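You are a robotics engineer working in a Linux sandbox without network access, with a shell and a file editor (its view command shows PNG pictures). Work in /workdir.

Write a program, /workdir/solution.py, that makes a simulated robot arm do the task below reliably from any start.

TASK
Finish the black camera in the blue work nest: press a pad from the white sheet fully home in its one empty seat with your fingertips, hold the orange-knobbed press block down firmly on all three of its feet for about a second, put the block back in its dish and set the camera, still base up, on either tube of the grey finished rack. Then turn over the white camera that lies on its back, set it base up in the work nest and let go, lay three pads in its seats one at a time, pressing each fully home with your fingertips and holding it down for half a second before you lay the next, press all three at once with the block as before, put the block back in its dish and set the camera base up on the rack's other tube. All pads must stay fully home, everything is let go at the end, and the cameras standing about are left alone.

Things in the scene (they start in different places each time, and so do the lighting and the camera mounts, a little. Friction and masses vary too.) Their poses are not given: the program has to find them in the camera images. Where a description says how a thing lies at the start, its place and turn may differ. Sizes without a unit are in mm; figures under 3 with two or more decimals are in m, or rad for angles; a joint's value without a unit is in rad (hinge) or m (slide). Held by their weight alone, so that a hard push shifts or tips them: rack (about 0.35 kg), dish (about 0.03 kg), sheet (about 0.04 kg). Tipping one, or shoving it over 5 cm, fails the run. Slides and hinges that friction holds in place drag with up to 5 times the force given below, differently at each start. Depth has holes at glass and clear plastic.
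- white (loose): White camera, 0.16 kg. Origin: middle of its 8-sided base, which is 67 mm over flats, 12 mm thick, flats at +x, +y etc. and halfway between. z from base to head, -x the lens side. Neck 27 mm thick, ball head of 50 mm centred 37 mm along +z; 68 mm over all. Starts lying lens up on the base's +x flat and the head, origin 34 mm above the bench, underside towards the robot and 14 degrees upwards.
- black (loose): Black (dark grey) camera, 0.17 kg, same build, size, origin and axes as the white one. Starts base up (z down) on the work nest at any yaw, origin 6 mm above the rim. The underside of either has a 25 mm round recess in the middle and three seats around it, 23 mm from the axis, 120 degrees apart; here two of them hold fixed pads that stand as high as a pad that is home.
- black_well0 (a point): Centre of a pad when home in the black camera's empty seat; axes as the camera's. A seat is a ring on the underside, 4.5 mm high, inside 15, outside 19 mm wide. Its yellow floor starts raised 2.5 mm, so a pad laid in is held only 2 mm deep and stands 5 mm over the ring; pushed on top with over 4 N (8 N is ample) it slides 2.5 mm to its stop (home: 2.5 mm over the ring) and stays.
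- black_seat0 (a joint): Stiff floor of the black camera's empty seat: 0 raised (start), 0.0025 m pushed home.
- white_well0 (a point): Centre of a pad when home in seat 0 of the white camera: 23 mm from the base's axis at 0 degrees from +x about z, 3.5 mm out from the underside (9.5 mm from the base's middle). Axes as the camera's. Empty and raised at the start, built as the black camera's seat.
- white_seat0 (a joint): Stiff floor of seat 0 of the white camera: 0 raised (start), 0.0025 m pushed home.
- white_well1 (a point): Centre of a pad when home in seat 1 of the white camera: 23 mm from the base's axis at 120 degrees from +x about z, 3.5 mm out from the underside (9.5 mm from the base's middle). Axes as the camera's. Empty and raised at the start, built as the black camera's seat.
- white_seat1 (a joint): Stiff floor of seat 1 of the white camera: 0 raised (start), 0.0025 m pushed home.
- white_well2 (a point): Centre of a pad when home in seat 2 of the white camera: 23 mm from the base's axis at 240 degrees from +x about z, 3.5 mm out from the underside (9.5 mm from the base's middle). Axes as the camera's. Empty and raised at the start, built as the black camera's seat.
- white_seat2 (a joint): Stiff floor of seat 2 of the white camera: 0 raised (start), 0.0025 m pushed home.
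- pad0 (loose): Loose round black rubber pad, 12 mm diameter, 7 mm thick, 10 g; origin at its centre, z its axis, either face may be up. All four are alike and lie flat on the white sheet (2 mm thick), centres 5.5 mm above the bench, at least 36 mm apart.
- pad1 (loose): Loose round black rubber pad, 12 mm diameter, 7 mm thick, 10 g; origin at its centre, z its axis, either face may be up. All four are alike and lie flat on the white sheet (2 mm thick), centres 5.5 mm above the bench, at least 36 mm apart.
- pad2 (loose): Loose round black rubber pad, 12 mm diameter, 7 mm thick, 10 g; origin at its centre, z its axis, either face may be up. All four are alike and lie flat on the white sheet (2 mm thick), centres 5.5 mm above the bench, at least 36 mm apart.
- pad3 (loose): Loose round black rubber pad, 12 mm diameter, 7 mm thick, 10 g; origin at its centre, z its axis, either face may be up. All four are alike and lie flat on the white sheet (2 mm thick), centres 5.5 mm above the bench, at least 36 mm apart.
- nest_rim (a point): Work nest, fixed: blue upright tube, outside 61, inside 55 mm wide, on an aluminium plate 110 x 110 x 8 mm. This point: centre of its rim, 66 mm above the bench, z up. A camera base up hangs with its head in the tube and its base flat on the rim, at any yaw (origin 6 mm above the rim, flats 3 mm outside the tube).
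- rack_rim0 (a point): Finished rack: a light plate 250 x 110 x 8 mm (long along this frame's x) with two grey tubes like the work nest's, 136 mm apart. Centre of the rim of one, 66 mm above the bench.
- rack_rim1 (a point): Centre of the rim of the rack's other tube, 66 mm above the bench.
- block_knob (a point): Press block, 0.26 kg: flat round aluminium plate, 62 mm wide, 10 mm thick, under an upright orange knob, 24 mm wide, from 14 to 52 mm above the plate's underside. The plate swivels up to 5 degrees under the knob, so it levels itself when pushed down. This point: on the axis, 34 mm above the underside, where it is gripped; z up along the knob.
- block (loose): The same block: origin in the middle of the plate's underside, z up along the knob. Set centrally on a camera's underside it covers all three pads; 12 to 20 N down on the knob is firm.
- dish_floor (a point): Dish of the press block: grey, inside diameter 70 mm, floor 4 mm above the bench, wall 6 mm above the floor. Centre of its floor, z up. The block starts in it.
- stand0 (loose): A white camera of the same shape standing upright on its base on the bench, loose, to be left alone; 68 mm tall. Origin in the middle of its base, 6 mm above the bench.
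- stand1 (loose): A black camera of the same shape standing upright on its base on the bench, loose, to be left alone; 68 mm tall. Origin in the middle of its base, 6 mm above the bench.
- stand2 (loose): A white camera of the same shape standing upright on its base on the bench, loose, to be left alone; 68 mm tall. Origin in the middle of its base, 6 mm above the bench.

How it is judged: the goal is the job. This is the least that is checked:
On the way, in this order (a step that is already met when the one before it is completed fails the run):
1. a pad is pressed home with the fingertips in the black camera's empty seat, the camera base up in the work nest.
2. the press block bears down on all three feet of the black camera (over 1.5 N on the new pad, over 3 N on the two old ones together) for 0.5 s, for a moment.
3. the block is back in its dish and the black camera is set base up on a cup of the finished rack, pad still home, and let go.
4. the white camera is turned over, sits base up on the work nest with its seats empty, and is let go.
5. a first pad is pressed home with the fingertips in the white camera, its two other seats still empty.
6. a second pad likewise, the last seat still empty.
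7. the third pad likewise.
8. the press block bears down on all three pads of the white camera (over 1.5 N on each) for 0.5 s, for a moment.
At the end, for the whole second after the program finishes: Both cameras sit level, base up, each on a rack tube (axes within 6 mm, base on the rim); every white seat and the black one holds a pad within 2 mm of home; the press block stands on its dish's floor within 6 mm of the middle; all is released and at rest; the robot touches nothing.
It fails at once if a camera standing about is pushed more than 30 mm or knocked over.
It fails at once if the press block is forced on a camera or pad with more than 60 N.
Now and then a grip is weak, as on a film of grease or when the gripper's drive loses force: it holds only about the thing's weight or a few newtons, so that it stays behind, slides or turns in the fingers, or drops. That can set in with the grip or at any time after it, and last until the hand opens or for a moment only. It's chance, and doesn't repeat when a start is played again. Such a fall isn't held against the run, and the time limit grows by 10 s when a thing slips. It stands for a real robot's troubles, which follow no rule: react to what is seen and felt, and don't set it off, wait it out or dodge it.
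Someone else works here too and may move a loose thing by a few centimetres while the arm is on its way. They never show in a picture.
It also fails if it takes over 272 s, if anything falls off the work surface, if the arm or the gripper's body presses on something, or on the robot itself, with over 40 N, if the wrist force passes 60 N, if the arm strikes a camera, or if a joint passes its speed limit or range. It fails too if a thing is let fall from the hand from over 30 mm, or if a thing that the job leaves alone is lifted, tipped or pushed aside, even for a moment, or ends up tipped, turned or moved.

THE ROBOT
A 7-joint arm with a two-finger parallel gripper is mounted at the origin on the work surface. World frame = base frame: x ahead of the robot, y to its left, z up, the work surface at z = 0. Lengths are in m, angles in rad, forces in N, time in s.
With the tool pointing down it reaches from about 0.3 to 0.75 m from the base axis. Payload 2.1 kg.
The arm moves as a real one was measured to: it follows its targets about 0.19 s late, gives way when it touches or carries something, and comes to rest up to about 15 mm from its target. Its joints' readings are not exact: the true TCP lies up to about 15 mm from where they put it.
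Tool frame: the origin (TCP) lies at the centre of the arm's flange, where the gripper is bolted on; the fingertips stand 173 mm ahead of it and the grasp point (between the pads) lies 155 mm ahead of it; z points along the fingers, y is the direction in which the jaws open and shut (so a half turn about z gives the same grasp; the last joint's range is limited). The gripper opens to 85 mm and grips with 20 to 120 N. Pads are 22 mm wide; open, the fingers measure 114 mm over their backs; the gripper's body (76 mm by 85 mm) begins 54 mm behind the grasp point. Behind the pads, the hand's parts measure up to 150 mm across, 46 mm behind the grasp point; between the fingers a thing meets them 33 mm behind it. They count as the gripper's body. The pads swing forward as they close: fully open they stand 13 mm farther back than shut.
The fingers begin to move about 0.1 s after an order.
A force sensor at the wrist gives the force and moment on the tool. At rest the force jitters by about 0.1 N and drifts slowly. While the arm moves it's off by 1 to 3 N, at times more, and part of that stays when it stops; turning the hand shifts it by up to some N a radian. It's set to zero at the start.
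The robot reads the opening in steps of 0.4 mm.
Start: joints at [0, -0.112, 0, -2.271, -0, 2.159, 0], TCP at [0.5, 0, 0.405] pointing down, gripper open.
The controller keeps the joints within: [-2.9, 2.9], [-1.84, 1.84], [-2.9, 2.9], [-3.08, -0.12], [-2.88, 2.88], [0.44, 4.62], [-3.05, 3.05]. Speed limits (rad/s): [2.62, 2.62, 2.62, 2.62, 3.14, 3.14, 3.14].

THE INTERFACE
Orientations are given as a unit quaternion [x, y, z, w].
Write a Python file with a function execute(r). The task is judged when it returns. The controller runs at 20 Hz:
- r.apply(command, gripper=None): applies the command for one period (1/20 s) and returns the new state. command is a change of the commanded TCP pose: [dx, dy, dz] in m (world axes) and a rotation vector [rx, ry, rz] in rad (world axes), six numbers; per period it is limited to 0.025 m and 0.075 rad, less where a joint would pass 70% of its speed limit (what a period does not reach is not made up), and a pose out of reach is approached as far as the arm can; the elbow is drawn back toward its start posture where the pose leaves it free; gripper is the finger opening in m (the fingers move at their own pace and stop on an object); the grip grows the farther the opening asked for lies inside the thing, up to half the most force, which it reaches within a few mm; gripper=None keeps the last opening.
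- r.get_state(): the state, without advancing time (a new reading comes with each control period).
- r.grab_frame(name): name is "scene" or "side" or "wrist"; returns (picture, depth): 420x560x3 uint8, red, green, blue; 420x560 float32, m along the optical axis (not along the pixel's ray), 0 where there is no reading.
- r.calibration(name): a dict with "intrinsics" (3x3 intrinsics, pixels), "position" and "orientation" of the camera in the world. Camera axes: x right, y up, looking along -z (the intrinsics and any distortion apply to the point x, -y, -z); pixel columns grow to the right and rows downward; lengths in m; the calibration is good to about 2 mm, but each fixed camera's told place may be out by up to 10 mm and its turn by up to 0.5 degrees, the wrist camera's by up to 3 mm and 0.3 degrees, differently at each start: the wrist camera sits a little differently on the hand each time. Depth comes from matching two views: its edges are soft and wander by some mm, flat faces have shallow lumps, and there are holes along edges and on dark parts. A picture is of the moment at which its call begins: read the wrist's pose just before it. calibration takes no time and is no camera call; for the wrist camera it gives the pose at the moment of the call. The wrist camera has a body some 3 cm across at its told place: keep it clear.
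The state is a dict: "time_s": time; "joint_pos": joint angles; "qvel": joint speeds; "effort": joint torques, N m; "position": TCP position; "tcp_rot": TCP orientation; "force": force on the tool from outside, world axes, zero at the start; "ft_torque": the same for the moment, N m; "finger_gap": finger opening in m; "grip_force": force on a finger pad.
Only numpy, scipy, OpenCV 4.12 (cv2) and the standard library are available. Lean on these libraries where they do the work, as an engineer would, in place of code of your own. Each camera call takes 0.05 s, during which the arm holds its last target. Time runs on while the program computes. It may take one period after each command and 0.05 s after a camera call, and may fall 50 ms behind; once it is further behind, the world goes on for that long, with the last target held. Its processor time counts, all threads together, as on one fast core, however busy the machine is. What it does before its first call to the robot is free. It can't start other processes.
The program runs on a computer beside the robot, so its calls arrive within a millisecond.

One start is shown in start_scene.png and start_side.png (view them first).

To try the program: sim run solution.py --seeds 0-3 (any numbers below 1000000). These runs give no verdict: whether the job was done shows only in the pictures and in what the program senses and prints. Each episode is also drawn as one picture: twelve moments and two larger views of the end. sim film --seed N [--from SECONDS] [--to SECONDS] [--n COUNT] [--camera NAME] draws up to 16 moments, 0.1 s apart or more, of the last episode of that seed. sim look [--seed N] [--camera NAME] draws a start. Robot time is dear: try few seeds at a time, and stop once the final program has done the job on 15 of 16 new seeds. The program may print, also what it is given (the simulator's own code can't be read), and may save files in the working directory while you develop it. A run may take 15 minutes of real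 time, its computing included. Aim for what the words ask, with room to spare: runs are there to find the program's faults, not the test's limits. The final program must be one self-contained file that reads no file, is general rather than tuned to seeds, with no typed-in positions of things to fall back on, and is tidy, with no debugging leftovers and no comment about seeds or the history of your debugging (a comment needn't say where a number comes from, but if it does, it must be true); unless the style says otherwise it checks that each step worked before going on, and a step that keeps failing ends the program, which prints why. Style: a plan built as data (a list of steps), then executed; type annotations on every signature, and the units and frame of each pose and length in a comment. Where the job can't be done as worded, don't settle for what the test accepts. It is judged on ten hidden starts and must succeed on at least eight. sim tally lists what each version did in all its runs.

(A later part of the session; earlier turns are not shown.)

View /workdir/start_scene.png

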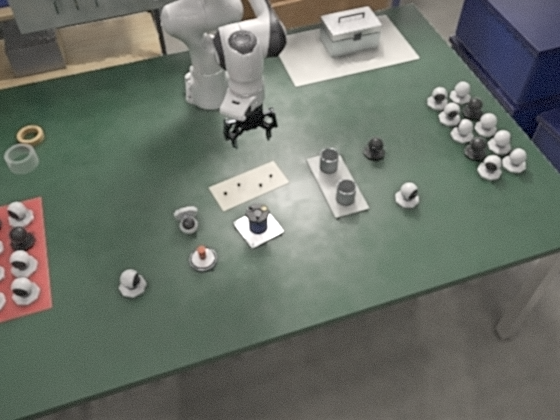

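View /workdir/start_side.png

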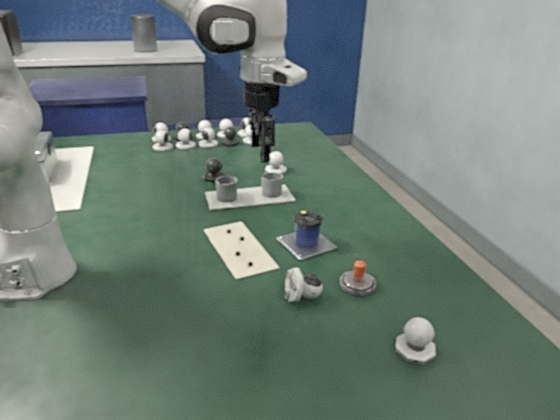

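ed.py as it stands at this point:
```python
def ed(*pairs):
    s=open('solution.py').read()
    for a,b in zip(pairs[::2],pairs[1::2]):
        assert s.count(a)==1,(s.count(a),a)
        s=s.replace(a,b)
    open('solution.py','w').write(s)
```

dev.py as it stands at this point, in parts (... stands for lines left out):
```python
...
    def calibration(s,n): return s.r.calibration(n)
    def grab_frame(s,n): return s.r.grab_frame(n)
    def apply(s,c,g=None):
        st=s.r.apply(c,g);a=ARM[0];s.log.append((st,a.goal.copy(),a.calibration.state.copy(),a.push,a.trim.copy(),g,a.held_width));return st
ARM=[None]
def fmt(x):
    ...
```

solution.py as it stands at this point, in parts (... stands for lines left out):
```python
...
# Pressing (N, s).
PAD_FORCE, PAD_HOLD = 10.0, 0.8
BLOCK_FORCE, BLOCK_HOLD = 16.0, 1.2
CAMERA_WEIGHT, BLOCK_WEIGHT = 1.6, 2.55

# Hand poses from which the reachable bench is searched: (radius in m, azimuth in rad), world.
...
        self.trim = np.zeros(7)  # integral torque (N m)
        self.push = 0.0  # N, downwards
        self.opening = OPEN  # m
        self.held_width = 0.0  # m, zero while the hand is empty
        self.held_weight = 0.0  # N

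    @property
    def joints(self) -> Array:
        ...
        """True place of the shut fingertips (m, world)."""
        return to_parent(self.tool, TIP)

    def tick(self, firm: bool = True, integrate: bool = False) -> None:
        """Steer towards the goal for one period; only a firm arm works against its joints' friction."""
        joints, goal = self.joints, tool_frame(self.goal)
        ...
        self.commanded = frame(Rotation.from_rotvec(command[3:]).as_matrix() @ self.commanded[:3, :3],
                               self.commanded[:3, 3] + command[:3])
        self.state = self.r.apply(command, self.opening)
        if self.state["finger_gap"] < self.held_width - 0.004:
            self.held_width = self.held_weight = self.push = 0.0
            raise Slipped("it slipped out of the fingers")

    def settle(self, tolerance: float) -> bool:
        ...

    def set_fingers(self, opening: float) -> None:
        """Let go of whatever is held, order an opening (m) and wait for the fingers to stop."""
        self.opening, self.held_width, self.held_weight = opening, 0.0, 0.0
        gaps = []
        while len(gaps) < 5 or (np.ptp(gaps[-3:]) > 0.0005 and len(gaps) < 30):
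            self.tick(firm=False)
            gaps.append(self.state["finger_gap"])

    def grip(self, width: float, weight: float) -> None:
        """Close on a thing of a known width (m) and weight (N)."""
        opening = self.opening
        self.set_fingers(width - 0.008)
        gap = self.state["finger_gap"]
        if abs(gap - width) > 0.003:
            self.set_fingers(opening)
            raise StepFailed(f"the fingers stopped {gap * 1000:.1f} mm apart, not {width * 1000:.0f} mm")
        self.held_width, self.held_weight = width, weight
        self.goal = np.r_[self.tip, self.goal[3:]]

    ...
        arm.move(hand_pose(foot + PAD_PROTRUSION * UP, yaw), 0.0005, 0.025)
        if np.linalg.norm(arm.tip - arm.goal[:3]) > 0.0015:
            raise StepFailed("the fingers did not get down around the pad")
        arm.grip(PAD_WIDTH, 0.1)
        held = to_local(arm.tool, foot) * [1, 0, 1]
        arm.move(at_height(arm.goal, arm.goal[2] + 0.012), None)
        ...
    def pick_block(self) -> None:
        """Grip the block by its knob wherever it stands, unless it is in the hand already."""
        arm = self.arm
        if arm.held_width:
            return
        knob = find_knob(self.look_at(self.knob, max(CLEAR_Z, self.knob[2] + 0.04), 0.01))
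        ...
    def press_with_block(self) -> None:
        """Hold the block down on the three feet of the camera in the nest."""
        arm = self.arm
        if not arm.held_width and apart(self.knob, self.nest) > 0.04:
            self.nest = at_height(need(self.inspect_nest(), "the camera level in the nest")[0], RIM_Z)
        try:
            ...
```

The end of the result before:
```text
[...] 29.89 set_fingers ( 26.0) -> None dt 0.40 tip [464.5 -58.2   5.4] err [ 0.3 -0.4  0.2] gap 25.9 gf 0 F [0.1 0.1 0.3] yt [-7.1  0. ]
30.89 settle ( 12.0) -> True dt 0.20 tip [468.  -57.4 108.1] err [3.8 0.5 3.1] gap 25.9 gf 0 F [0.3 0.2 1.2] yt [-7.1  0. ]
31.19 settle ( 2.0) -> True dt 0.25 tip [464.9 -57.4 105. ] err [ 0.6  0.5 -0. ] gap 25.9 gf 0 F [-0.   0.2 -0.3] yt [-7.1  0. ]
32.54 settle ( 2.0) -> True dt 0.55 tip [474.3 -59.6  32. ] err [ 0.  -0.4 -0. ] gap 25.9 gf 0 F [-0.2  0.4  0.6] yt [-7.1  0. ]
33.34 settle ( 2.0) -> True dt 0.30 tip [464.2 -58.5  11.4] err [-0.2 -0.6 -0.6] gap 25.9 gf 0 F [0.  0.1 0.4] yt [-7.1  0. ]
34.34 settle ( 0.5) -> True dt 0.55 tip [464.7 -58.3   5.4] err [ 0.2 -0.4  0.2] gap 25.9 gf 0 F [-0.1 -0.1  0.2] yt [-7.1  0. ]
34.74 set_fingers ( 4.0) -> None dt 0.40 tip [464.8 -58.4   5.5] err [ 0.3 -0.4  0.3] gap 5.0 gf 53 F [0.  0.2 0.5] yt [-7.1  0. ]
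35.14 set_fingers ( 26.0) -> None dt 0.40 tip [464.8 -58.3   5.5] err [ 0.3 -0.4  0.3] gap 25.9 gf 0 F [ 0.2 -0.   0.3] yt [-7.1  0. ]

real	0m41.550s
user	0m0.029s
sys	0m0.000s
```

```bash
cd /workdir; cat > lg.py <<'E'
import sys,glob,pickle
from solution import *
np.set_printoptions(precision=1,suppress=True,linewidth=220)
a,b=map(float,sys.argv[2:4]);k=int(sys.argv[4]) if len(sys.argv)>4 else 1
for st,goal,c,push,trim,g,hw in pickle.load(open(glob.glob('d/r_%s*/log.p'%sys.argv[1])[0],'rb'))[::k]:
    if a<=st['time_s']<=b:
        T=flange(st['joint_pos']+c[:7]);tip=to_parent(T,TIP)
        print('%.2f'%st['time_s'],tip*1e3,(tip-goal[:3])*1e3,np.degrees(twist(T,tool_frame(goal))[3:]),'F',st['force'],'push %.1f g %.1f gap %.1f gf %.1f'%(push,g*1e3,st['finger_gap']*1e3,st['grip_force']))
E
python3 lg.py 137 19.1 19.8
python3 - <<'E'
from ed import ed
ed('''        if self.state["finger_gap"] < self.held_width - 0.004:
            self.held_width = self.held_weight = self.push = 0.0
''','''        self.empty_ticks = self.empty_ticks + 1 if self.empty else 0
        if self.held_weight and self.empty_ticks >= 3:
            self.held_weight = self.push = 0.0
''','''        self.held_width = 0.0  # m, zero while the hand is empty
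        self.held_weight = 0.0  # N
''','''        self.held_weight = 0.0  # N, zero while nothing is meant to be in the hand
        self.empty_ticks = 0
''','''    def tick(self''','''    @property
    def empty(self) -> bool:
        """Whether the fingers are at their ordered opening with nothing pushing on them."""
        return self.state["grip_force"] < 0.02 and self.state["finger_gap"] < self.opening + 0.001

    def tick(self''','self.opening, self.held_width, self.held_weight = opening, 0.0, 0.0','self.opening, self.held_weight = opening, 0.0',
'''    def grip(self, width: float, weight: float) -> None:
        """Close on a thing of a known width (m) and weight (N)."""''','''    def grip(self, width: float, weight: float, squeeze: float = 0.01) -> None:
        """Close on a thing of a known width (m) and weight (N), asking for `squeeze` (m) less."""''',
'width - 0.008','width - squeeze','if abs(gap - width) > 0.003:','if self.empty or gap > width + 0.003:',
'self.held_width, self.held_weight = width, weight','self.held_weight = weight',
'f"the fingers stopped {gap * 1000:.1f} mm apart, not {width * 1000:.0f} mm"','f"the fingers closed to {gap * 1000:.1f} mm without a proper hold"',
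'arm.grip(PAD_WIDTH, 0.1)','arm.grip(PAD_WIDTH, PAD_WEIGHT, 0.003)','CAMERA_WEIGHT, BLOCK_WEIGHT = 1.6, 2.55','PAD_WEIGHT, CAMERA_WEIGHT, BLOCK_WEIGHT = 0.1, 1.6, 2.55',
'if arm.held_width:','if arm.held_weight:','if not arm.held_width and','if not arm.held_weight and')
E
sed -i 's/a.held_width/a.held_weight/' dev.py
time sim run dev.py --seeds 1; cat d/r_*/trace.txt | awk '$1>18' | grep -v " look \|find_pads"| cut -c1-200
```

```text
19.14 [464.6 -58.1   5.3] [0.5 0.1 0.1] [-0.   0.2  0.2] F [ 0.3 -0.5  0.3] push 0.0 g 26.0 gap 25.9 gf 0.0
19.19 [464.5 -58.1   5.2] [0.3 0.1 0. ] [-0.   0.2  0.2] F [ 0.1 -0.2  0.2] push 0.0 g 4.0 gap 25.9 gf 0.0
19.24 [464.3 -58.1   5.1] [ 0.1  0.1 -0.1] [-0.   0.2  0.1] F [-0.   0.   0.1] push 0.0 g 4.0 gap 25.9 gf 0.0
19.29 [464.3 -58.1   5.1] [ 0.1  0.1 -0.1] [-0.   0.2  0.1] F [ 0.3 -0.2  0.1] push 0.0 g 4.0 gap 20.2 gf 0.0
19.34 [464.3 -58.1   5.2] [ 0.1  0.1 -0. ] [-0.   0.2  0.1] F [ 0.1 -0.1 -0. ] push 0.0 g 4.0 gap 12.8 gf 0.0
19.39 [464.4 -58.1   5.3] [0.2 0.1 0.1] [-0.   0.2  0.1] F [ 0.  -0.3  1.8] push 0.0 g 4.0 gap 6.7 gf 60.3
19.44 [464.4 -58.    5.3] [0.2 0.1 0.1] [-0.   0.2  0.2] F [ 0.2 -0.2  0.6] push 0.0 g 4.0 gap 5.3 gf 58.7
19.49 [464.4 -58.1   5.3] [0.2 0.1 0.1] [-0.   0.2  0.1] F [ 0.4 -0.4  0.5] push 0.0 g 4.0 gap 5.3 gf 56.1
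19.54 [464.4 -58.1   5.3] [0.2 0.1 0.1] [-0.   0.2  0.1] F [ 0.1 -0.7  0.4] push 0.0 g 4.0 gap 5.3 gf 54.8
19.59 [464.4 -58.1   5.3] [0.2 0.1 0.1] [-0.   0.2  0.1] F [ 0.2 -0.6  0.5] push 0.0 g 26.0 gap 5.3 gf 54.5
19.64 [464.4 -58.    5.3] [0.2 0.1 0.1] [-0.   0.2  0.2] F [ 0.2 -0.7  0.8] push 0.0 g 26.0 gap 5.3 gf 54.5
19.69 [464.4 -58.1   5.3] [0.2 0.1 0.1] [-0.   0.2  0.1] F [ 0.  -0.6  0.3] push 0.0 g 26.0 gap 11.0 gf 0.0
19.74 [464.4 -58.1   5.3] [0.2 0.1 0.1] [-0.   0.2  0.1] F [-0.2 -0.6  0.2] push 0.0 g 26.0 gap 18.5 gf 0.0
19.79 [464.3 -58.1   5.3] [0.2 0.  0.1] [-0.   0.2  0.1] F [ 0.1 -0.4 -0.1] push 0.0 g 26.0 gap 25.2 gf 0.0
seed 1: stopped at 292.01 s: out of time (292.01 s, 0.2 s of it while the program computed)
  peaks (forces smoothed over 0.04 s; joint_speed as a share of its limit): {'wrist_N': 21.07, 'joint_speed': 0.31}
  printed:
    d/r_1370464
      6.1 s  done: survey the bench
     14.8 s  done: gauge the fingertips
     30.1 s  failed to fit the black camera's pad: the pad did not go home
     55.3 s  failed to fit the black camera's pad: the pad did not go home
     80.8 s  failed to fit the black camera's pad: the pad did not go home
    105.0 s  done: fit the black camera's pad
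    121.9 s  failed to press the feet with the block: nothing pushed back where it should have
    128.9 s  done: press the feet with the block
    139.6 s  done: put the block back in its dish
    155.9 s  done: set the camera on the rack
    181.7 s  done: turn the lying camera into the nest
    200.2 s  done: fit the first pad
    220.1 s  failed to fit the second pad: the pad did not go home
    248.9 s  failed to fit the second pad: the pad did not go home
    278.5 s  failed to fit the second pad: the pad did not go home
seed 1 drawn, picture: /workdir/pics/film_10_1.png
1 run
18.45 settle ( 2.0) -> True dt 0.30 tip [464.1 -57.9  11.3] err [-0.2  0.3 -0.7] gap 25.9 gf 0 F [-0.8  0.3  0.4] yt [-7.1  0. ]
19.30 settle ( 0.5) -> True dt 0.40 tip [464.5 -58.1   5.3] err [0.3 0.2 0.1] gap 25.9 gf 0 F [-0.2 -0.1 -0.1] yt [-7.1  0. ]
19.65 set_fingers ( 9.000000000000002) -> None dt 0.35 tip [464.5 -58.1   5.3] err [0.3 0.1 0.1] gap 9.2 gf 15 F [ 0.3 -0.1  0.9] yt [-7.1  0. ]
20.95 settle ( 12.0) -> True dt 0.25 tip [467.5 -58.3 107. ] err [ 2.9 -0.2  2. ] gap 9.2 gf 15 F [-0.1 -0.4 -0.2] yt [-7.1  0. ]
22.25 settle ( 2.0) -> True dt 0.30 tip [554.   64.4 104.5] err [-0.9 -0.2 -0.5] gap 9.2 gf 15 F [0.5 0.1 0.3] yt [7.3 0. ]
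22.30 find_empty_seats () -> (([538.3  65.   80.5] [ -77.7   65.4 1000. ])) dt 0.00 
23.65 settle ( 0.5) -> True dt 0.60 tip [538.7  65.   89.6] err [ 0.1 -0.1 -0.2] gap 9.2 gf 15 F [ 0.1  0.5 -0.1] yt [7.3 0. ]
24.55 creep ( 83.82713237618107) -> None dt 0.90 tip [538.9  64.5  84. ] err [ 0.3 -0.6  0.2] gap 9.2 gf 15 F [ 0.4  0.2 -0.9] yt [7.3 0. ]
24.85 set_fingers ( 20.0) -> None dt 0.30 tip [538.7  65.6  83.9] err [0.2 0.5 0.1] gap 19.9 gf 0 F [0.8 0.2 0.3] yt [7.3 0. ]
25.50 settle ( 2.0) -> True dt 0.40 tip [539.5  64.6  94.2] err [ 0.9 -0.5  0.2] gap 19.9 gf 0 F [ 0.2  0.3 -0.3] yt [7.3 0. ]
25.85 set_fingers ( 0.0) -> None dt 0.35 tip [539.   64.7  93.7] err [ 0.4 -0.3 -0.3] gap 0.0 gf 0 F [ 0.8  0.8 -0.2] yt [7.3 0. ]
26.35 settle ( 1.0) -> True dt 0.35 tip [538.1  64.6  90.2] err [-0.3 -0.4 -0.3] gap 0.0 gf 0 F [0.8 0.3 0. ] yt [7.3 0. ]
28.55 press ( 10000.0 800.0 73.0) -> 86.76596465371681 dt 2.20 tip [538.7  64.7  87. ] err [ 0.4 -0.   0.3] gap 0.0 gf 4 F [-0.2  0.3  6.8] yt [7.3 0. ]
29.00 settle ( 12.0) -> True dt 0.10 tip [539.   64.4  98.9] err [ 0.6 -0.4 -6.1] gap 0.0 gf 0 F [0.8 0.8 0.8] yt [7.3 0. ]
30.00 settle ( 2.0) -> True dt 0.45 tip [539.   68.7 149.6] err [ 0.1 -0.4 -0.4] gap 0.0 gf 0 F [ 0.4  0.6 -0.2] yt [7.3 0. ]
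30.05 find_empty_seats () -> () dt 0.00 
30.05 find_upturned ( [519.   66.6  66. ]) -> ([519.   69.1  78. ] 575.9586531581288) dt 0.00 
31.20 settle ( 2.0) -> True dt 0.60 tip [552.4  67.1 114.9] err [ 0.2  0.4 -0.1] gap 0.0 gf 0 F [0.3 0.8 0.3] yt [6.9 0. ]
32.20 settle ( 2.0) -> True dt 0.45 tip [541.   65.9  90.3] err [ 0.7  0.3 -0.2] gap 25.9 gf 0 F [ 0.1  0.2 -0.2] yt [6.9 0. ]
32.90 settle ( 0.5) -> True dt 0.25 tip [540.3  65.7  83.7] err [-0.   0.1  0. ] gap 25.9 gf 0 F [0.4 0.7 0.2] yt [6.9 0. ]
33.25 set_fingers ( 9.000000000000002) -> None dt 0.35 tip [540.3  65.7  83.7] err [0.  0.1 0. ] gap 9.2 gf 15 F [-0.1  0.4  0.9] yt [6.9 0. ]
33.90 settle ( 12.0) -> True dt 0.10 tip [540.7  65.5 102.1] err [ 0.4 -0.2 -2.9] gap 9.2 gf 15 F [0.2 0.3 0.1] yt [6.9 0. ]
35.05 settle ( 12.0) -> True dt 0.20 tip [464.5 -59.7 105. ] err [ 0.2 -1.5 -0. ] gap 9.2 gf 15 F [ 0.1 -0.3  0.3] yt [-7.1  0. ]
36.35 settle ( 2.0) -> True dt 0.50 tip [464.7 -58.4   8.3] err [ 0.5 -0.1  0.1] gap 9.2 gf 15 F [-0.5  0.2 -0. ] yt [-7.1  0. ]
36.70 set_fingers ( 26.0) -> None dt 0.35 tip [464.5 -58.3   8.2] err [ 0.2 -0.1  0. ] gap 25.9 gf 0 F [-0.4  0.1  0.2] yt [-7.1  0. ]
37.70 settle ( 12.0) -> True dt 0.20 tip [467.6 -57.8 107.8] err [3.3 0.4 2.8] gap 25.9 gf 0 F [0.  0.1 0.9] yt [-7.1  0. ]
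39.05 settle ( 2.0) -> True dt 0.35 tip [538.3  69.1 149.5] err [-0.6  0.  -0.5] gap 25.9 gf 0 F [ 0.4  0.5 -0.4] yt [7.3 0. ]
39.10 find_empty_seats () -> (([538.2  65.1  80.5] [ -92.4   53.7 1000. ])) dt 0.00 
39.10 find_upturned ( [519.   66.6  66. ]) -> ([516.6  69.5  78. ] 610.8652381980153) dt 0.00 
40.55 settle ( 2.0) -> True dt 0.40 tip [465.4 -58.4 105. ] err [ 1.1 -0.2 -0. ] gap 25.9 gf 0 F [0.1 0.1 0.2] yt [-7.1  0. ]
41.90 settle ( 2.0) -> True dt 0.55 tip [473.7 -59.4  32.2] err [ 0.6 -0.3  0.2] gap 25.9 gf 0 F [-0.1 -0.1 -0.1] yt [-7.1  0. ]
42.70 settle ( 2.0) -> True dt 0.30 tip [462.7 -57.9  11. ] err [-0.4 -0.1 -1. ] gap 25.9 gf 0 F [ 0.3  0.3 -0.2] yt [-7.1  0. ]
43.50 settle ( 0.5) -> True dt 0.35 tip [463.3 -58.1   5.3] err [ 0.2 -0.2  0.1] gap 25.9 gf 0 F [-0.   0.1  0.1] yt [-7.1  0. ]
43.85 set_fingers ( 9.000000000000002) -> None dt 0.35 tip [463.3 -58.1   5.3] err [ 0.2 -0.2  0.1] gap 9.2 gf 15 F [0.5 0.2 0.9] yt [-7.1  0. ]
45.15 settle ( 12.0) -> True dt 0.25 tip [466.2 -59.  107.1] err [ 2.9 -0.9  2.1] gap 9.2 gf 15 F [-0.4 -0.5  0.3] yt [-7.1  0. ]
46.45 settle ( 2.0) -> True dt 0.30 tip [551.2  66.7 104.6] err [-0.9 -0.1 -0.4] gap 9.2 gf 15 F [-0.1  0.1  0.7] yt [7.3 0. ]
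46.50 find_empty_seats () -> (([538.3  65.   80.5] [ -91.9   78.1 1000. ])) dt 0.00 
48.00 settle ( 0.5) -> True dt 0.80 tip [538.6  64.8  89.5] err [ 0.1 -0.2 -0.3] gap 9.2 gf 15 F [0.7 0.3 0.7] yt [7.3 0. ]
49.65 creep ( 83.76534676474682) -> None dt 1.65 tip [538.4  65.3  84. ] err [-0.1  0.3  0.2] gap 9.2 gf 15 F [-0.3  0.7  0.2] yt [7.3 0. ]
49.95 set_fingers ( 20.0) -> None dt 0.30 tip [538.4  64.4  83.7] err [-0.1 -0.6 -0.1] gap 19.9 gf 0 F [ 0.3 -0.1  0.5] yt [7.3 0. ]
50.55 settle ( 2.0) -> True dt 0.35 tip [539.6  64.5  94.4] err [ 1.1 -0.5  0.4] gap 19.9 gf 0 F [ 0.5 -0.2  0.9] yt [7.3 0. ]
50.90 set_fingers ( 0.0) -> None dt 0.35 tip [539.2  64.8  93.7] err [ 0.7 -0.3 -0.3] gap 0.0 gf 0 F [0.6 0.2 0.3] yt [7.3 0. ]
51.40 settle ( 1.0) -> True dt 0.35 tip [538.1  64.5  90.2] err [-0.2 -0.5 -0.3] gap 0.0 gf 0 F [0.5 0.5 0.5] yt [7.3 0. ]
53.75 press ( 10000.0 800.0 73.0) -> 86.73063183831215 dt 2.35 tip [538.6  64.6  87. ] err [ 0.3 -0.   0.3] gap -0.0 gf 4 F [-0.5  0.3  7.5] yt [7.3 0. ]
54.20 settle ( 12.0) -> True dt 0.10 tip [538.9  64.2  99. ] err [ 0.5 -0.5 -6. ] gap 0.0 gf 0 F [ 0.1  0.9 -0. ] yt [7.3 0. ]
55.25 settle ( 2.0) -> True dt 0.50 tip [539.2  69.  149.7] err [ 0.3 -0.1 -0.3] gap 0.0 gf 0 F [-0.3  1.1 -0. ] yt [7.3 0. ]
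55.30 find_empty_seats () -> () dt 0.00 
55.30 find_upturned ( [519.   66.6  66. ]) -> ([518.6  68.8  78. ] 593.4119456780721) dt 0.00 
56.45 settle ( 2.0) -> True dt 0.60 tip [552.4  66.9 115. ] err [ 0.2  0.2 -0. ] gap 0.0 gf 0 F [0.4 0.4 0.3] yt [6.9 0. ]
57.45 settle ( 2.0) -> True dt 0.45 tip [540.3  65.7  90.5] err [ 0.8 -0.  -0. ] gap 25.9 gf 0 F [0.3 0.4 0.5] yt [6.9 0. ]
58.15 settle ( 0.5) -> True dt 0.25 tip [539.6  65.6  83.7] err [-0.  -0.1 -0. ] gap 25.9 gf 0 F [-0.   0.4  0.7] yt [6.9 0. ]
58.50 set_fingers ( 9.000000000000002) -> None dt 0.35 tip [539.7  65.6  83.7] err [ 0.1 -0.1  0. ] gap 9.2 gf 15 F [-0.   0.6  0.8] yt [6.9 0. ]
59.15 settle ( 12.0) -> True dt 0.10 tip [540.   65.5 102. ] err [ 0.4 -0.1 -3. ] gap 9.2 gf 15 F [0.4 0.7 0.2] yt [6.9 0. ]
60.30 settle ( 12.0) -> True dt 0.20 tip [463.5 -59.2 104.9] err [ 0.3 -1.4 -0.1] gap 9.2 gf 15 F [ 0.5 -0.2  0.4] yt [-7.1  0. ]
61.55 settle ( 2.0) -> True dt 0.45 tip [463.3 -57.9   8.2] err [ 0.2 -0.  -0. ] gap 9.2 gf 15 F [-0.2 -0.   0.1] yt [-7.1  0. ]
61.90 set_fingers ( 26.0) -> None dt 0.35 tip [463.6 -57.9   8.2] err [ 0.4 -0.  -0. ] gap 25.9 gf 0 F [-0.1  0.1  0.7] yt [-7.1  0. ]
62.90 settle ( 12.0) -> True dt 0.20 tip [466.5 -57.5 107.8] err [3.4 0.3 2.8] gap 25.9 gf 0 F [0.3 0.2 0.7] yt [-7.1  0. ]
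64.25 settle ( 2.0) -> True dt 0.35 tip [538.3  69.  149.4] err [-0.5 -0.1 -0.6] gap 25.9 gf 0 F [ 0.5  0.6 -0.1] yt [7.3 0. ]
64.30 find_empty_seats () -> (([538.5  65.   80.5] [ -92.    54.7 1000. ])) dt 0.00 
64.30 find_upturned ( [519.   66.6  66. ]) -> ([519.7  70.2  78. ] 593.4119456780721) dt 0.00 
65.75 settle ( 2.0) -> True dt 0.40 tip [464.2 -58.  104.9] err [ 1.1 -0.1 -0.1] gap 25.9 gf 0 F [-0.2  0.5  0.4] yt [-7.1  0. ]
67.15 settle ( 2.0) -> True dt 0.60 tip [473.  -58.9  32.1] err [ 0.4 -0.2  0.1] gap 25.9 gf 0 F [0.  0.  0.6] yt [-7.1  0. ]
68.10 settle ( 2.0) -> True dt 0.45 tip [463.1 -57.8  12.1] err [ 0.5 -0.2  0.1] gap 25.9 gf 0 F [0.5 0.1 0.5] yt [-7.1  0. ]
69.15 settle ( 0.5) -> True dt 0.60 tip [462.5 -57.7   5.1] err [-0.  -0.2 -0.1] gap 25.9 gf 0 F [-0.3 -0.3  0.6] yt [-7.1  0. ]
69.50 set_fingers ( 9.000000000000002) -> None dt 0.35 tip [462.5 -57.8   5.1] err [-0.  -0.2 -0.1] gap 9.2 gf 16 F [-0.5 -0.2  1.7] yt [-7.1  0. ]
70.80 settle ( 12.0) -> True dt 0.25 tip [465.6 -58.4 107.4] err [ 3.1 -0.6  2.4] gap 9.2 gf 16 F [0.3 0.1 0.4] yt [-7.1  0. ]
72.10 settle ( 2.0) -> True dt 0.30 tip [551.5  66.7 104.5] err [-0.9 -0.1 -0.5] gap 9.2 gf 16 F [0.4 0.5 0.2] yt [7.3 0. ]
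72.15 find_empty_seats () -> (([538.4  65.1  80.5] [ -91.6   77.9 1000. ])) dt 0.00 
73.50 settle ( 0.5) -> True dt 0.65 tip [538.4  64.9  89.2] err [ 0.1 -0.1 -0.4] gap 9.2 gf 16 F [ 0.2  0.4 -0.2] yt [7.3 0. ]
75.00 creep ( 83.56903707495457) -> None dt 1.50 tip [538.9  64.9  83.9] err [ 0.6 -0.2  0.4] gap 9.2 gf 16 F [0.6 0.9 0.4] yt [7.3 0. ]
75.30 set_fingers ( 20.0) -> None dt 0.30 tip [538.8  64.6  83.6] err [ 0.5 -0.5  0. ] gap 19.9 gf 0 F [0.5 0.5 0.1] yt [7.3 0. ]
75.95 settle ( 2.0) -> True dt 0.35 tip [539.1  64.6  94.1] err [ 0.8 -0.4  0.1] gap 19.9 gf 0 F [0.8 0.3 0.1] yt [7.3 0. ]
76.30 set_fingers ( 0.0) -> None dt 0.35 tip [538.8  64.7  93.6] err [ 0.5 -0.3 -0.4] gap 0.0 gf 0 F [-0.3  0.3  0. ] yt [7.3 0. ]
76.80 settle ( 1.0) -> True dt 0.35 tip [538.2  64.5  90.2] err [-0.2 -0.6 -0.3] gap 0.0 gf 0 F [0.9 0.3 0.3] yt [7.3 0. ]
79.20 press ( 10000.0 800.0 73.0) -> 86.50537899079355 dt 2.40 tip [538.7  64.6  86.8] err [0.4 0.  0.3] gap -0.0 gf 4 F [-0.4  0.4  7.3] yt [7.3 0. ]
79.65 settle ( 12.0) -> True dt 0.10 tip [539.  64.  99.] err [ 0.6 -0.6 -6. ] gap 0.0 gf 0 F [0.4 0.3 0.5] yt [7.3 0. ]
80.70 settle ( 2.0) -> True dt 0.50 tip [538.9  68.9 149.4] err [ 0.  -0.2 -0.6] gap 0.0 gf 0 F [-0.4  0.1 -0.4] yt [7.3 0. ]
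80.75 find_empty_seats () -> () dt 0.00 
80.75 find_upturned ( [519.   66.6  66. ]) -> ([518.1  69.1  78. ] 593.4119456780721) dt 0.00 
81.90 settle ( 2.0) -> True dt 0.60 tip [552.5  67.2 114.9] err [ 0.2  0.5 -0.1] gap 0.0 gf 0 F [ 0.1  0.8 -0. ] yt [6.9 0. ]
82.85 settle ( 2.0) -> True dt 0.40 tip [539.2  65.8  90.5] err [ 0.8  0.8 -0. ] gap 25.9 gf 0 F [0.6 0.5 0.6] yt [6.9 0. ]
83.65 settle ( 0.5) -> True dt 0.35 tip [538.6  65.4  83.8] err [0.2 0.3 0.1] gap 25.9 gf 0 F [-0.4  0.4  0. ] yt [6.9 0. ]
84.00 set_fingers ( 9.000000000000002) -> None dt 0.35 tip [538.3  65.4  83.6] err [-0.1  0.3 -0.1] gap 9.2 gf 15 F [0.1 0.5 0.7] yt [6.9 0. ]
84.65 settle ( 12.0) -> True dt 0.10 tip [538.7  65.3 102. ] err [ 0.4 -0.  -3. ] gap 9.2 gf 14 F [0.6 0.9 0.4] yt [6.9 0. ]
85.80 settle ( 12.0) -> True dt 0.20 tip [462.8 -59.2 105. ] err [ 0.3 -1.7 -0. ] gap 9.2 gf 14 F [ 0.4 -0.1  0.5] yt [-7.1  0. ]
87.05 settle ( 2.0) -> True dt 0.45 tip [462.4 -57.7   8. ] err [-0.1 -0.2 -0.1] gap 9.2 gf 14 F [-0.1  0.1  0.1] yt [-7.1  0. ]
87.40 set_fingers ( 26.0) -> None dt 0.35 tip [462.5 -57.7   7.9] err [-0.  -0.2 -0.2] gap 25.9 gf 0 F [-0.5 -0.1  0.1] yt [-7.1  0. ]
88.40 settle ( 12.0) -> True dt 0.20 tip [465.8 -57.1 107.7] err [3.3 0.4 2.7] gap 25.9 gf 0 F [ 0.1 -0.2  1.1] yt [-7.1  0. ]
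89.75 settle ( 2.0) -> True dt 0.35 tip [538.2  69.  149.4] err [-0.7 -0.1 -0.6] gap 25.9 gf 0 F [0.6 0.4 0.1] yt [7.3 0. ]
89.80 find_empty_seats () -> (([538.4  65.2  80.5] [ -91.2   55.2 1000. ])) dt 0.00 
89.80 find_upturned ( [519.   66.6  66. ]) -> ([518.2  70.4  78. ] 593.4119456780721) dt 0.00 
91.25 settle ( 2.0) -> True dt 0.40 tip [463.6 -57.7 105. ] err [ 1.1 -0.1 -0. ] gap 25.9 gf 0 F [ 0.3 -0.   0.3] yt [-7.1  0. ]
92.60 settle ( 2.0) -> True dt 0.55 tip [473.8 -59.   32.2] err [ 0.4 -0.3  0.2] gap 25.9 gf 0 F [ 0.   0.3 -0.1] yt [-7.1  0. ]
93.40 settle ( 2.0) -> True dt 0.30 tip [463.1 -57.6  11.2] err [-0.4 -0.1 -0.8] gap 25.9 gf 0 F [0.5 0.3 0.4] yt [-7.1  0. ]
94.20 settle ( 0.5) -> True dt 0.35 tip [463.7 -57.7   5.2] err [ 0.3 -0.1  0. ] gap 25.9 gf 0 F [-0.1 -0.4  0.5] yt [-7.1  0. ]
94.55 set_fingers ( 9.000000000000002) -> None dt 0.35 tip [463.6 -57.6   5.2] err [ 0.2 -0.1 -0. ] gap 9.2 gf 15 F [ 0.  -0.2  1.5] yt [-7.1  0. ]
95.85 settle ( 12.0) -> True dt 0.25 tip [466.5 -58.3 107.1] err [ 2.8 -0.8  2.1] gap 9.2 gf 15 F [-0.1 -0.6  0.5] yt [-7.1  0. ]
97.15 settle ( 2.0) -> True dt 0.30 tip [551.4  66.8 104.5] err [-1.  -0.1 -0.5] gap 9.2 gf 15 F [ 0.5 -0.2  0.2] yt [7.3 0. ]
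97.20 find_empty_seats () -> (([538.4  65.1  80.5] [ -92.1   78.1 1000. ])) dt 0.00 
98.35 settle ( 0.5) -> True dt 0.45 tip [538.9  65.2  89.5] err [ 0.3 -0.  -0.2] gap 9.2 gf 15 F [0.4 0.4 0. ] yt [7.3 0. ]
99.15 creep ( 83.6939720308706) -> None dt 0.80 tip [539.   64.5  83.8] err [ 0.5 -0.7  0.1] gap 9.2 gf 15 F [0.7 0.2 0.3] yt [7.3 0. ]
< truncated lines 137-215 >
...] [  23.4  -59.  1000. ]) ([541.   68.1  80.5] [ -90.    73.1 1000. ])) dt 0.00 
181.70 find_upturned ( [517.5  69.9  66. ]) -> ([518.6  68.7  78. ] 506.1454830783556) dt 0.00 
183.30 settle ( 2.0) -> True dt 0.40 tip [ 468.3 -113.1  104.9] err [ 0.4  0.  -0.1] gap 84.8 gf 0 F [-0.4  0.2  0.1] yt [-13.6   0. ]
184.65 settle ( 2.0) -> True dt 0.55 tip [ 478.8 -112.8   32.2] err [0.4 0.  0.2] gap 25.9 gf 0 F [0.1 0.4 0.4] yt [-13.3   0. ]
185.60 settle ( 2.0) -> True dt 0.45 tip [ 469.1 -110.8   12.1] err [ 0.6 -0.1  0.1] gap 25.9 gf 0 F [-0.3 -0.1  0. ] yt [-13.3   0. ]
186.50 settle ( 0.5) -> True dt 0.45 tip [ 468.8 -110.8    5.4] err [ 0.3 -0.1  0.2] gap 25.9 gf 0 F [-0.   0.3  0.5] yt [-13.3   0. ]
186.85 set_fingers ( 9.000000000000002) -> None dt 0.35 tip [ 468.7 -110.8    5.4] err [ 0.3 -0.1  0.2] gap 9.2 gf 15 F [-0.3  0.1  1.5] yt [-13.3   0. ]
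188.15 settle ( 12.0) -> True dt 0.25 tip [ 471.5 -111.3  107.2] err [ 2.8 -0.6  2.2] gap 9.2 gf 15 F [-0.2 -0.   0.2] yt [-13.3   0. ]
189.60 settle ( 2.0) -> True dt 0.35 tip [554.3  69.8 104.8] err [-0.6 -0.2 -0.2] gap 9.2 gf 15 F [0.  0.3 0.1] yt [7.7 0. ]
189.65 find_empty_seats () -> (([505.9  49.5  80.5] [-181.7 -132.7 1000. ]) ([507.2  89.2  80.5] [  53.3  -94.5 1000. ]) ([541.   68.2  80.5] [ -91.5   75.5 1000. ])) dt 0.00 
192.60 settle ( 0.5) -> False dt 2.25 tip [541.2  69.2  89.8] err [-0.   0.9 -0.1] gap 9.2 gf 15 F [ 0.2  0.8 -0.2] yt [7.7 0. ]
194.25 creep ( 83.90964265557314) -> None dt 1.65 tip [541.5  67.7  84. ] err [ 0.3 -0.6  0.1] gap 9.2 gf 15 F [ 0.3  0.7 -0.3] yt [7.7 0. ]
194.55 set_fingers ( 20.0) -> None dt 0.30 tip [541.5  67.7  84. ] err [ 0.3 -0.5  0.1] gap 19.9 gf 0 F [0.2 1.  0.3] yt [7.7 0. ]
195.15 settle ( 2.0) -> True dt 0.35 tip [542.2  67.7  94.3] err [ 1.  -0.6  0.3] gap 19.9 gf 0 F [0.6 0.2 0.3] yt [7.7 0. ]
195.50 set_fingers ( 0.0) -> None dt 0.35 tip [541.8  68.   93.9] err [ 0.5 -0.3 -0.1] gap 0.0 gf 0 F [0.8 0.7 0. ] yt [7.7 0. ]
196.00 settle ( 1.0) -> True dt 0.35 tip [540.7  67.8  90.3] err [-0.3 -0.4 -0.2] gap 0.0 gf 0 F [0.4 0.7 0.3] yt [7.7 0. ]
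198.65 press ( 10000.0 800.0 73.0) -> 84.6037418344075 dt 2.65 tip [540.8  67.7  84.9] err [0.2 0.  0.3] gap -0.0 gf 3 F [0.9 0.6 5.1] yt [7.7 0. ]
199.10 settle ( 12.0) -> True dt 0.10 tip [541.4  67.6  98.5] err [ 0.8 -0.  -6.5] gap 0.0 gf 0 F [0.6 0.7 0.5] yt [7.7 0. ]
200.15 settle ( 2.0) -> True dt 0.50 tip [537.4  72.4 149.6] err [ 0.1 -0.2 -0.4] gap 0.0 gf 0 F [-0.   0.5  0.4] yt [7.7 0. ]
200.20 find_empty_seats () -> (([505.6  49.4  80.5] [-159.   -94.4 1000. ]) ([507.   89.1  80.5] [  23.4  -62.2 1000. ])) dt 0.00 
200.20 find_upturned ( [517.5  69.9  66. ]) -> ([519.3  68.1  78. ] 488.6921905584123) dt 0.00 
203.35 settle ( 2.0) -> True dt 1.85 tip [ 431.1 -149.9  104.9] err [-0.3 -1.1 -0.1] gap 0.0 gf 0 F [-0.6 -0.5  0.2] yt [-19.   0.]
204.70 settle ( 2.0) -> True dt 0.55 tip [ 442.  -148.8   32.3] err [0.6 0.  0.3] gap 25.9 gf 0 F [ 0.1 -0.   0.1] yt [-18.6   0. ]
205.50 settle ( 2.0) -> True dt 0.30 tip [ 431.7 -145.4   11. ] err [-0.2  0.1 -1. ] gap 25.9 gf 0 F [-0.3  0.1  0.1] yt [-18.6   0. ]
206.35 settle ( 0.5) -> True dt 0.40 tip [ 432.1 -145.4    5.4] err [0.3 0.1 0.2] gap 25.9 gf 0 F [-0.7 -0.4  0.2] yt [-18.6   0. ]
206.70 set_fingers ( 9.000000000000002) -> None dt 0.35 tip [ 432.  -145.4    5.3] err [0.2 0.1 0.1] gap 9.2 gf 15 F [-0.3 -0.1  0.9] yt [-18.6   0. ]
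208.00 settle ( 12.0) -> True dt 0.25 tip [ 435.4 -145.   107.1] err [3.4 0.4 2.1] gap 9.2 gf 15 F [ 0.2  0.6 -0. ] yt [-18.6   0. ]
209.65 settle ( 2.0) -> True dt 0.40 tip [520.7  90.1 104.6] err [-0.2 -0.9 -0.4] gap 9.2 gf 15 F [ 0.4  0.1 -0.3] yt [7.7 0. ]
209.70 find_empty_seats () -> (([505.3  49.7  80.5] [-312.2   38.1 1000. ]) ([506.8  89.5  80.5] [ -87.3   72.8 1000. ])) dt 0.00 
212.65 settle ( 0.5) -> False dt 2.25 tip [507.   89.5  89.7] err [ 0.   0.  -0.2] gap 9.2 gf 15 F [ 0.5  0.3 -0.4] yt [7.7 0. ]
214.50 creep ( 83.83469632120485) -> None dt 1.85 tip [507.3  89.3  83.8] err [ 0.3 -0.1 -0. ] gap 9.2 gf 15 F [0.9 0.6 2.1] yt [7.7 0. ]
214.80 set_fingers ( 20.0) -> None dt 0.30 tip [507.4  89.2  84. ] err [ 0.5 -0.3  0.2] gap 19.9 gf 0 F [0.4 0.7 0.5] yt [7.7 0. ]
215.40 settle ( 2.0) -> True dt 0.35 tip [508.2  89.2  94.4] err [ 1.2 -0.2  0.4] gap 19.9 gf 0 F [0.1 0.1 0.1] yt [7.7 0. ]
215.75 set_fingers ( 0.0) -> None dt 0.35 tip [507.7  89.3  93.9] err [ 0.8 -0.2 -0.1] gap 0.0 gf 0 F [0.  0.4 0. ] yt [7.7 0. ]
216.25 settle ( 1.0) -> True dt 0.35 tip [506.6  89.1  90.2] err [-0.2 -0.4 -0.3] gap 0.0 gf 0 F [0.3 0.7 0.1] yt [7.7 0. ]
218.50 press ( 10000.0 800.0 73.0) -> 87.00022909199568 dt 2.25 tip [507.4  89.3  87.2] err [0.2 0.  0.2] gap 0.0 gf 3 F [0.1 0.4 6.9] yt [7.7 0. ]
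218.95 settle ( 12.0) -> True dt 0.10 tip [507.6  88.8  99.2] err [ 0.4 -0.5 -5.8] gap 0.0 gf 0 F [0.3 0.3 0.6] yt [7.7 0. ]
220.00 settle ( 2.0) -> True dt 0.45 tip [537.3  72.6 149.6] err [-0.   0.  -0.4] gap 0.0 gf 0 F [ 1.   0.5 -0.1] yt [7.7 0. ]
220.05 find_empty_seats () -> (([505.7  49.4  80.5] [-161.2  -93.4 1000. ])) dt 0.00 
220.05 find_upturned ( [517.5  69.9  66. ]) -> ([521.1  69.2  78. ] 488.6921905584123) dt 0.00 
221.10 settle ( 2.0) -> True dt 0.45 tip [521.2  91.9 115.1] err [ 0.6 -0.   0.1] gap 0.0 gf 0 F [0.3 0.9 0.2] yt [10.  0.]
222.10 settle ( 2.0) -> True dt 0.45 tip [509.2  89.9  90.3] err [ 0.4  0.7 -0.2] gap 25.9 gf 0 F [0.5 0.7 0.1] yt [10.  0.]
223.80 settle ( 0.5) -> True dt 1.25 tip [508.8  89.6  83.5] err [-0.   0.4 -0.2] gap 25.9 gf 0 F [0.4 1.1 0. ] yt [10.  0.]
224.15 set_fingers ( 9.000000000000002) -> None dt 0.35 tip [508.8  89.6  83.6] err [-0.   0.4 -0.1] gap 9.2 gf 16 F [0.3 1.2 1. ] yt [10.  0.]
224.80 settle ( 12.0) -> True dt 0.10 tip [508.9  89.5 102.2] err [ 0.1 -0.1 -2.8] gap 9.2 gf 15 F [0.  0.5 0.2] yt [10.  0.]
226.25 settle ( 12.0) -> True dt 0.20 tip [ 431.6 -147.5  104.9] err [-0.3 -1.9 -0.1] gap 9.2 gf 15 F [-0.5  0.   0.1] yt [-18.6   0. ]
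227.50 settle ( 2.0) -> True dt 0.45 tip [ 431.8 -145.7    8.1] err [-0.1 -0.2  0. ] gap 9.2 gf 15 F [-0.1 -0.1  0.5] yt [-18.6   0. ]
227.85 set_fingers ( 26.0) -> None dt 0.35 tip [ 431.8 -145.5    7.9] err [-0.1  0.1 -0.1] gap 25.9 gf 0 F [-0.4  0.1  0.4] yt [-18.6   0. ]
228.85 settle ( 12.0) -> True dt 0.20 tip [ 434.9 -146.3  107.8] err [ 3.1 -0.8  2.8] gap 25.9 gf 0 F [-0.7 -0.1  0.8] yt [-18.6   0. ]
230.50 settle ( 2.0) -> True dt 0.40 tip [537.2  72.1 149.6] err [-0.2 -0.5 -0.4] gap 25.9 gf 0 F [0.7 0.7 0.1] yt [7.7 0. ]
230.55 find_empty_seats () -> (([505.7  49.4  80.5] [-165.4  -92.6 1000. ]) ([507.4  89.2  80.5] [  17.4  -62.2 1000. ])) dt 0.00 
230.55 find_upturned ( [517.5  69.9  66. ]) -> ([520.4  70.3  78. ] 506.1454830783556) dt 0.00 
232.25 settle ( 2.0) -> True dt 0.40 tip [ 432.4 -145.3  105. ] err [0.6 0.2 0. ] gap 25.9 gf 0 F [-0.   0.4  0.2] yt [-18.6   0. ]
233.60 settle ( 2.0) -> True dt 0.55 tip [ 441.  -148.4   32.2] err [ 0.5 -0.2  0.2] gap 25.9 gf 0 F [-0.4  0.  -0.5] yt [-18.6   0. ]
234.40 settle ( 2.0) -> True dt 0.30 tip [ 430.6 -144.9   11.2] err [-0.2  0.1 -0.8] gap 25.9 gf 0 F [-0.4  0.2 -0.1] yt [-18.6   0. ]
235.25 settle ( 0.5) -> True dt 0.40 tip [ 431.1 -145.     5.3] err [ 0.4 -0.   0.1] gap 25.9 gf 0 F [-0.3  0.2 -0.4] yt [-18.6   0. ]
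235.60 set_fingers ( 9.000000000000002) -> None dt 0.35 tip [ 430.8 -145.     5.1] err [ 0.1 -0.  -0.1] gap 9.2 gf 15 F [-0.6  0.3  1.4] yt [-18.6   0. ]
236.90 settle ( 12.0) -> True dt 0.25 tip [ 434.3 -144.8  107.6] err [3.5 0.2 2.6] gap 9.2 gf 15 F [-0.6  0.4  0.6] yt [-18.6   0. ]
238.55 settle ( 2.0) -> True dt 0.40 tip [521.   90.2 104.5] err [-0.2 -0.8 -0.5] gap 9.2 gf 15 F [0.2 0.5 0.1] yt [7.7 0. ]
238.60 find_empty_seats () -> (([505.4  49.7  80.5] [-312.9   36.7 1000. ]) ([507.1  89.4  80.5] [ -88.5   72.6 1000. ])) dt 0.00 
241.55 settle ( 0.5) -> False dt 2.25 tip [507.1  90.2  89.5] err [-0.1  0.8 -0.2] gap 9.2 gf 15 F [0.6 0.8 0. ] yt [7.7 0. ]
243.25 creep ( 83.63328376115388) -> None dt 1.70 tip [507.3  89.5  84. ] err [0.1 0.1 0.4] gap 9.2 gf 15 F [0.7 1.3 0. ] yt [7.7 0. ]
243.55 set_fingers ( 20.0) -> None dt 0.30 tip [507.5  88.7  83.8] err [ 0.3 -0.7  0.2] gap 19.9 gf 0 F [0.5 0.8 0. ] yt [7.7 0. ]
244.15 settle ( 2.0) -> True dt 0.35 tip [508.4  89.2  94.4] err [ 1.2 -0.2  0.4] gap 19.9 gf 0 F [0.6 0.  0.2] yt [7.7 0. ]
244.50 set_fingers ( 0.0) -> None dt 0.35 tip [508.   89.3  94. ] err [ 0.8 -0.2 -0. ] gap 0.0 gf 0 F [ 0.7  0.4 -0.1] yt [7.7 0. ]
245.00 settle ( 1.0) -> True dt 0.35 tip [507.   88.7  90.3] err [-0.1 -0.7 -0.2] gap 0.0 gf 0 F [0.7 0.5 0.4] yt [7.7 0. ]
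247.40 press ( 10000.0 800.0 73.0) -> 86.95748269061477 dt 2.40 tip [508.1  89.1  87.2] err [0.3 0.  0.2] gap -0.0 gf 4 F [-0.1  0.6  6.5] yt [7.7 0. ]
247.85 settle ( 12.0) -> True dt 0.10 tip [507.9  88.5  99.2] err [ 0.1 -0.6 -5.8] gap 0.0 gf 0 F [ 0.8  0.5 -0.1] yt [7.7 0. ]
248.90 settle ( 2.0) -> True dt 0.45 tip [537.4  72.7 149.6] err [ 0.   0.2 -0.4] gap 0.0 gf 0 F [0.4 0.7 0. ] yt [7.7 0. ]
248.95 find_empty_seats () -> (([505.8  49.5  80.5] [-161.3  -92.4 1000. ])) dt 0.00 
248.95 find_upturned ( [517.5  69.9  66. ]) -> ([521.2  68.   78. ] 488.6921905584123) dt 0.00 
250.00 settle ( 2.0) -> True dt 0.45 tip [521.5  91.7 115. ] err [ 0.6 -0.1  0. ] gap 0.0 gf 0 F [ 0.4 -0.1  0.2] yt [10.  0.]
250.95 settle ( 2.0) -> True dt 0.40 tip [509.5  89.7  90.4] err [ 0.3  0.8 -0.1] gap 25.9 gf 0 F [ 0.6  0.9 -0.1] yt [10.  0.]
252.90 settle ( 0.5) -> True dt 1.50 tip [509.2  89.4  83.7] err [0.  0.5 0. ] gap 25.9 gf 0 F [0.4 0.5 0.1] yt [10.  0.]
253.25 set_fingers ( 9.000000000000002) -> None dt 0.35 tip [509.2  89.3  83.7] err [0.  0.4 0. ] gap 9.2 gf 15 F [0.3 0.5 0.7] yt [10.  0.]
253.90 settle ( 12.0) -> True dt 0.10 tip [509.4  89.3 101.9] err [ 0.1 -0.  -3.1] gap 9.2 gf 15 F [ 1.   0.8 -0.1] yt [10.  0.]
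255.35 settle ( 12.0) -> True dt 0.20 tip [ 430.6 -147.   104.7] err [-0.2 -2.  -0.3] gap 9.2 gf 15 F [-0.6 -0.5  0.3] yt [-18.6   0. ]
256.60 settle ( 2.0) -> True dt 0.45 tip [ 431.  -145.1    8.3] err [ 0.1 -0.2  0. ] gap 9.2 gf 15 F [ 0.2  0.  -0.2] yt [-18.6   0. ]
256.95 set_fingers ( 26.0) -> None dt 0.35 tip [ 430.7 -144.9    8. ] err [-0.1  0.1 -0.2] gap 25.9 gf 0 F [0.1 0.1 0.1] yt [-18.6   0. ]
257.95 settle ( 12.0) -> True dt 0.20 tip [ 433.9 -145.3  107.5] err [ 3.1 -0.3  2.5] gap 25.9 gf 0 F [ 0.  -0.4  0.9] yt [-18.6   0. ]
259.60 settle ( 2.0) -> True dt 0.40 tip [537.1  72.  149.4] err [-0.3 -0.5 -0.6] gap 25.9 gf 0 F [-0.1  1.  -0.2] yt [7.7 0. ]
259.65 find_empty_seats () -> (([505.9  49.6  80.5] [-165.1  -90.9 1000. ]) ([508.   89.3  80.5] [  17.2  -58.9 1000. ])) dt 0.00 
259.65 find_upturned ( [517.5  69.9  66. ]) -> ([521.   67.8  78. ] 436.3323129985824) dt 0.00 
261.40 settle ( 2.0) -> True dt 0.45 tip [ 430.8 -145.   104.8] err [ 0.1 -0.  -0.2] gap 25.9 gf 0 F [-0.9  0.6  0.3] yt [-18.6   0. ]
262.75 settle ( 2.0) -> True dt 0.55 tip [ 440.1 -147.5   32.2] err [0.6 0.1 0.2] gap 25.9 gf 0 F [-0.7  0.3  0.2] yt [-18.6   0. ]
263.70 settle ( 2.0) -> True dt 0.45 tip [ 430.5 -144.5   12.1] err [ 0.7 -0.3  0.1] gap 25.9 gf 0 F [-0.4  0.4  0.2] yt [-18.6   0. ]
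264.70 settle ( 0.5) -> True dt 0.55 tip [ 429.7 -144.3    5.1] err [-0.1 -0.  -0.1] gap 25.9 gf 0 F [-0.5  0.4 -0.2] yt [-18.6   0. ]
265.05 set_fingers ( 9.000000000000002) -> None dt 0.35 tip [ 429.8 -144.4    5.1] err [-0.  -0.1 -0.1] gap 9.2 gf 16 F [-1.1  0.5  1.1] yt [-18.6   0. ]
266.35 settle ( 12.0) -> True dt 0.25 tip [ 433.2 -144.3  107.7] err [3.4 0.1 2.7] gap 9.2 gf 15 F [-0.2  0.6 -0.3] yt [-18.6   0. ]
268.00 settle ( 2.0) -> True dt 0.40 tip [521.5  90.5 104.5] err [-0.3 -0.7 -0.5] gap 9.2 gf 15 F [ 0.4  0.5 -0.1] yt [7.7 0. ]
268.05 find_empty_seats () -> (([505.6  49.8  80.5] [-314.    35.2 1000. ]) ([507.8  89.6  80.5] [ -89.3   73.5 1000. ])) dt 0.00 
271.00 settle ( 0.5) -> False dt 2.25 tip [507.6  90.9  89.5] err [-0.2  1.3 -0.1] gap 9.2 gf 15 F [0.4 1.8 0.2] yt [7.7 0. ]
273.00 creep ( 83.61014416023006) -> None dt 2.00 tip [507.9  89.2  83.8] err [ 0.1 -0.4  0.2] gap 9.2 gf 15 F [0.3 0.7 0.2] yt [7.7 0. ]
273.30 set_fingers ( 20.0) -> None dt 0.30 tip [507.9  89.2  83.9] err [ 0.1 -0.4  0.2] gap 19.9 gf 0 F [0.2 0.9 0. ] yt [7.7 0. ]
273.90 settle ( 2.0) -> True dt 0.35 tip [509.   89.3  94.4] err [ 1.2 -0.3  0.4] gap 19.9 gf 0 F [-0.   0.9  0. ] yt [7.7 0. ]
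274.25 set_fingers ( 0.0) -> None dt 0.35 tip [508.5  89.3  93.9] err [ 0.7 -0.2 -0.1] gap 0.0 gf 0 F [ 0.3  0.5 -0. ] yt [7.7 0. ]
274.75 settle ( 1.0) -> True dt 0.35 tip [507.7  89.1  90.3] err [-0.1 -0.4 -0.2] gap 0.0 gf 0 F [ 0.6  0.5 -0. ] yt [7.7 0. ]
276.95 press ( 10000.0 800.0 73.0) -> 87.01852897767465 dt 2.20 tip [508.5  89.2  87.3] err [0.3 0.  0.2] gap 0.0 gf 3 F [-0.5  0.7  6.8] yt [7.7 0. ]
277.40 settle ( 12.0) -> True dt 0.10 tip [508.5  89.   99.2] err [ 0.3 -0.2 -5.8] gap 0.0 gf 0 F [0.2 0.7 0. ] yt [7.7 0. ]
278.45 settle ( 2.0) -> True dt 0.45 tip [537.5  72.6 149.7] err [ 0.1  0.1 -0.3] gap 0.0 gf 0 F [0.9 0.2 0. ] yt [7.7 0. ]
278.50 find_empty_seats () -> (([505.9  49.5  80.5] [-160.6  -92.6 1000. ])) dt 0.00 
278.50 find_upturned ( [517.5  69.9  66. ]) -> ([521.2  68.3  78. ] 488.6921905584123) dt 0.00 
279.55 settle ( 2.0) -> True dt 0.45 tip [522.3  91.9 115. ] err [ 0.7 -0.1  0. ] gap 0.0 gf 0 F [ 0.5  0.5 -0. ] yt [10.  0.]
280.50 settle ( 2.0) -> True dt 0.40 tip [509.7  89.9  90.3] err [ 0.3  0.5 -0.2] gap 25.9 gf 0 F [0.3 0.5 0.4] yt [10.  0.]
281.60 settle ( 0.5) -> True dt 0.65 tip [509.2  89.7  83.6] err [-0.2  0.4 -0.1] gap 25.9 gf 0 F [0.3 0.6 0.3] yt [10.  0.]
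281.95 set_fingers ( 9.000000000000002) -> None dt 0.35 tip [509.3  89.8  83.6] err [-0.1  0.5 -0.1] gap 9.2 gf 15 F [-0.2  0.7  0.7] yt [10.  0.]
282.60 settle ( 12.0) -> True dt 0.10 tip [509.6  89.8 102. ] err [ 0.3 -0.1 -3. ] gap 9.2 gf 15 F [0.5 0.7 0.2] yt [10.  0.]
284.05 settle ( 12.0) -> True dt 0.20 tip [ 429.6 -146.4  104.8] err [-0.1 -2.1 -0.2] gap 9.2 gf 15 F [-0.6  0.   0.4] yt [-18.6   0. ]
285.30 settle ( 2.0) -> True dt 0.45 tip [ 429.8 -144.1    8.1] err [ 0.1  0.2 -0.1] gap 9.2 gf 15 F [-0.4  0.2  0.5] yt [-18.6   0. ]
285.65 set_fingers ( 26.0) -> None dt 0.35 tip [ 429.7 -143.9    7.9] err [-0.   0.3 -0.3] gap 25.9 gf 0 F [-0.4  0.4  0.2] yt [-18.6   0. ]
286.65 settle ( 12.0) -> True dt 0.20 tip [ 432.8 -145.1  107.6] err [ 3.1 -0.9  2.6] gap 25.9 gf 0 F [-0.1 -0.6  1.1] yt [-18.6   0. ]
288.30 settle ( 2.0) -> True dt 0.40 tip [537.1  72.3 149.5] err [-0.2 -0.2 -0.5] gap 25.9 gf 0 F [0.2 0.5 0.1] yt [7.7 0. ]
288.35 find_empty_seats () -> (([506.   49.7  80.5] [-165.4  -90.8 1000. ]) ([508.4  89.3  80.5] [  16.2  -57.6 1000. ])) dt 0.00 
288.35 find_upturned ( [517.5  69.9  66. ]) -> ([523.1  69.   78. ] 471.23889803846896) dt 0.00 
290.05 settle ( 2.0) -> True dt 0.40 tip [ 430.4 -144.   104.9] err [ 0.6  0.3 -0.1] gap 25.9 gf 0 F [-0.7  0.5  0.2] yt [-18.6   0. ]
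291.40 settle ( 2.0) -> True dt 0.55 tip [ 439.2 -146.3   32.2] err [0.6 0.2 0.2] gap 25.9 gf 0 F [ 0.1  0.  -0.4] yt [-18.5   0. ]

real	5m2.373s
user	0m0.021s
sys	0m0.004s
```

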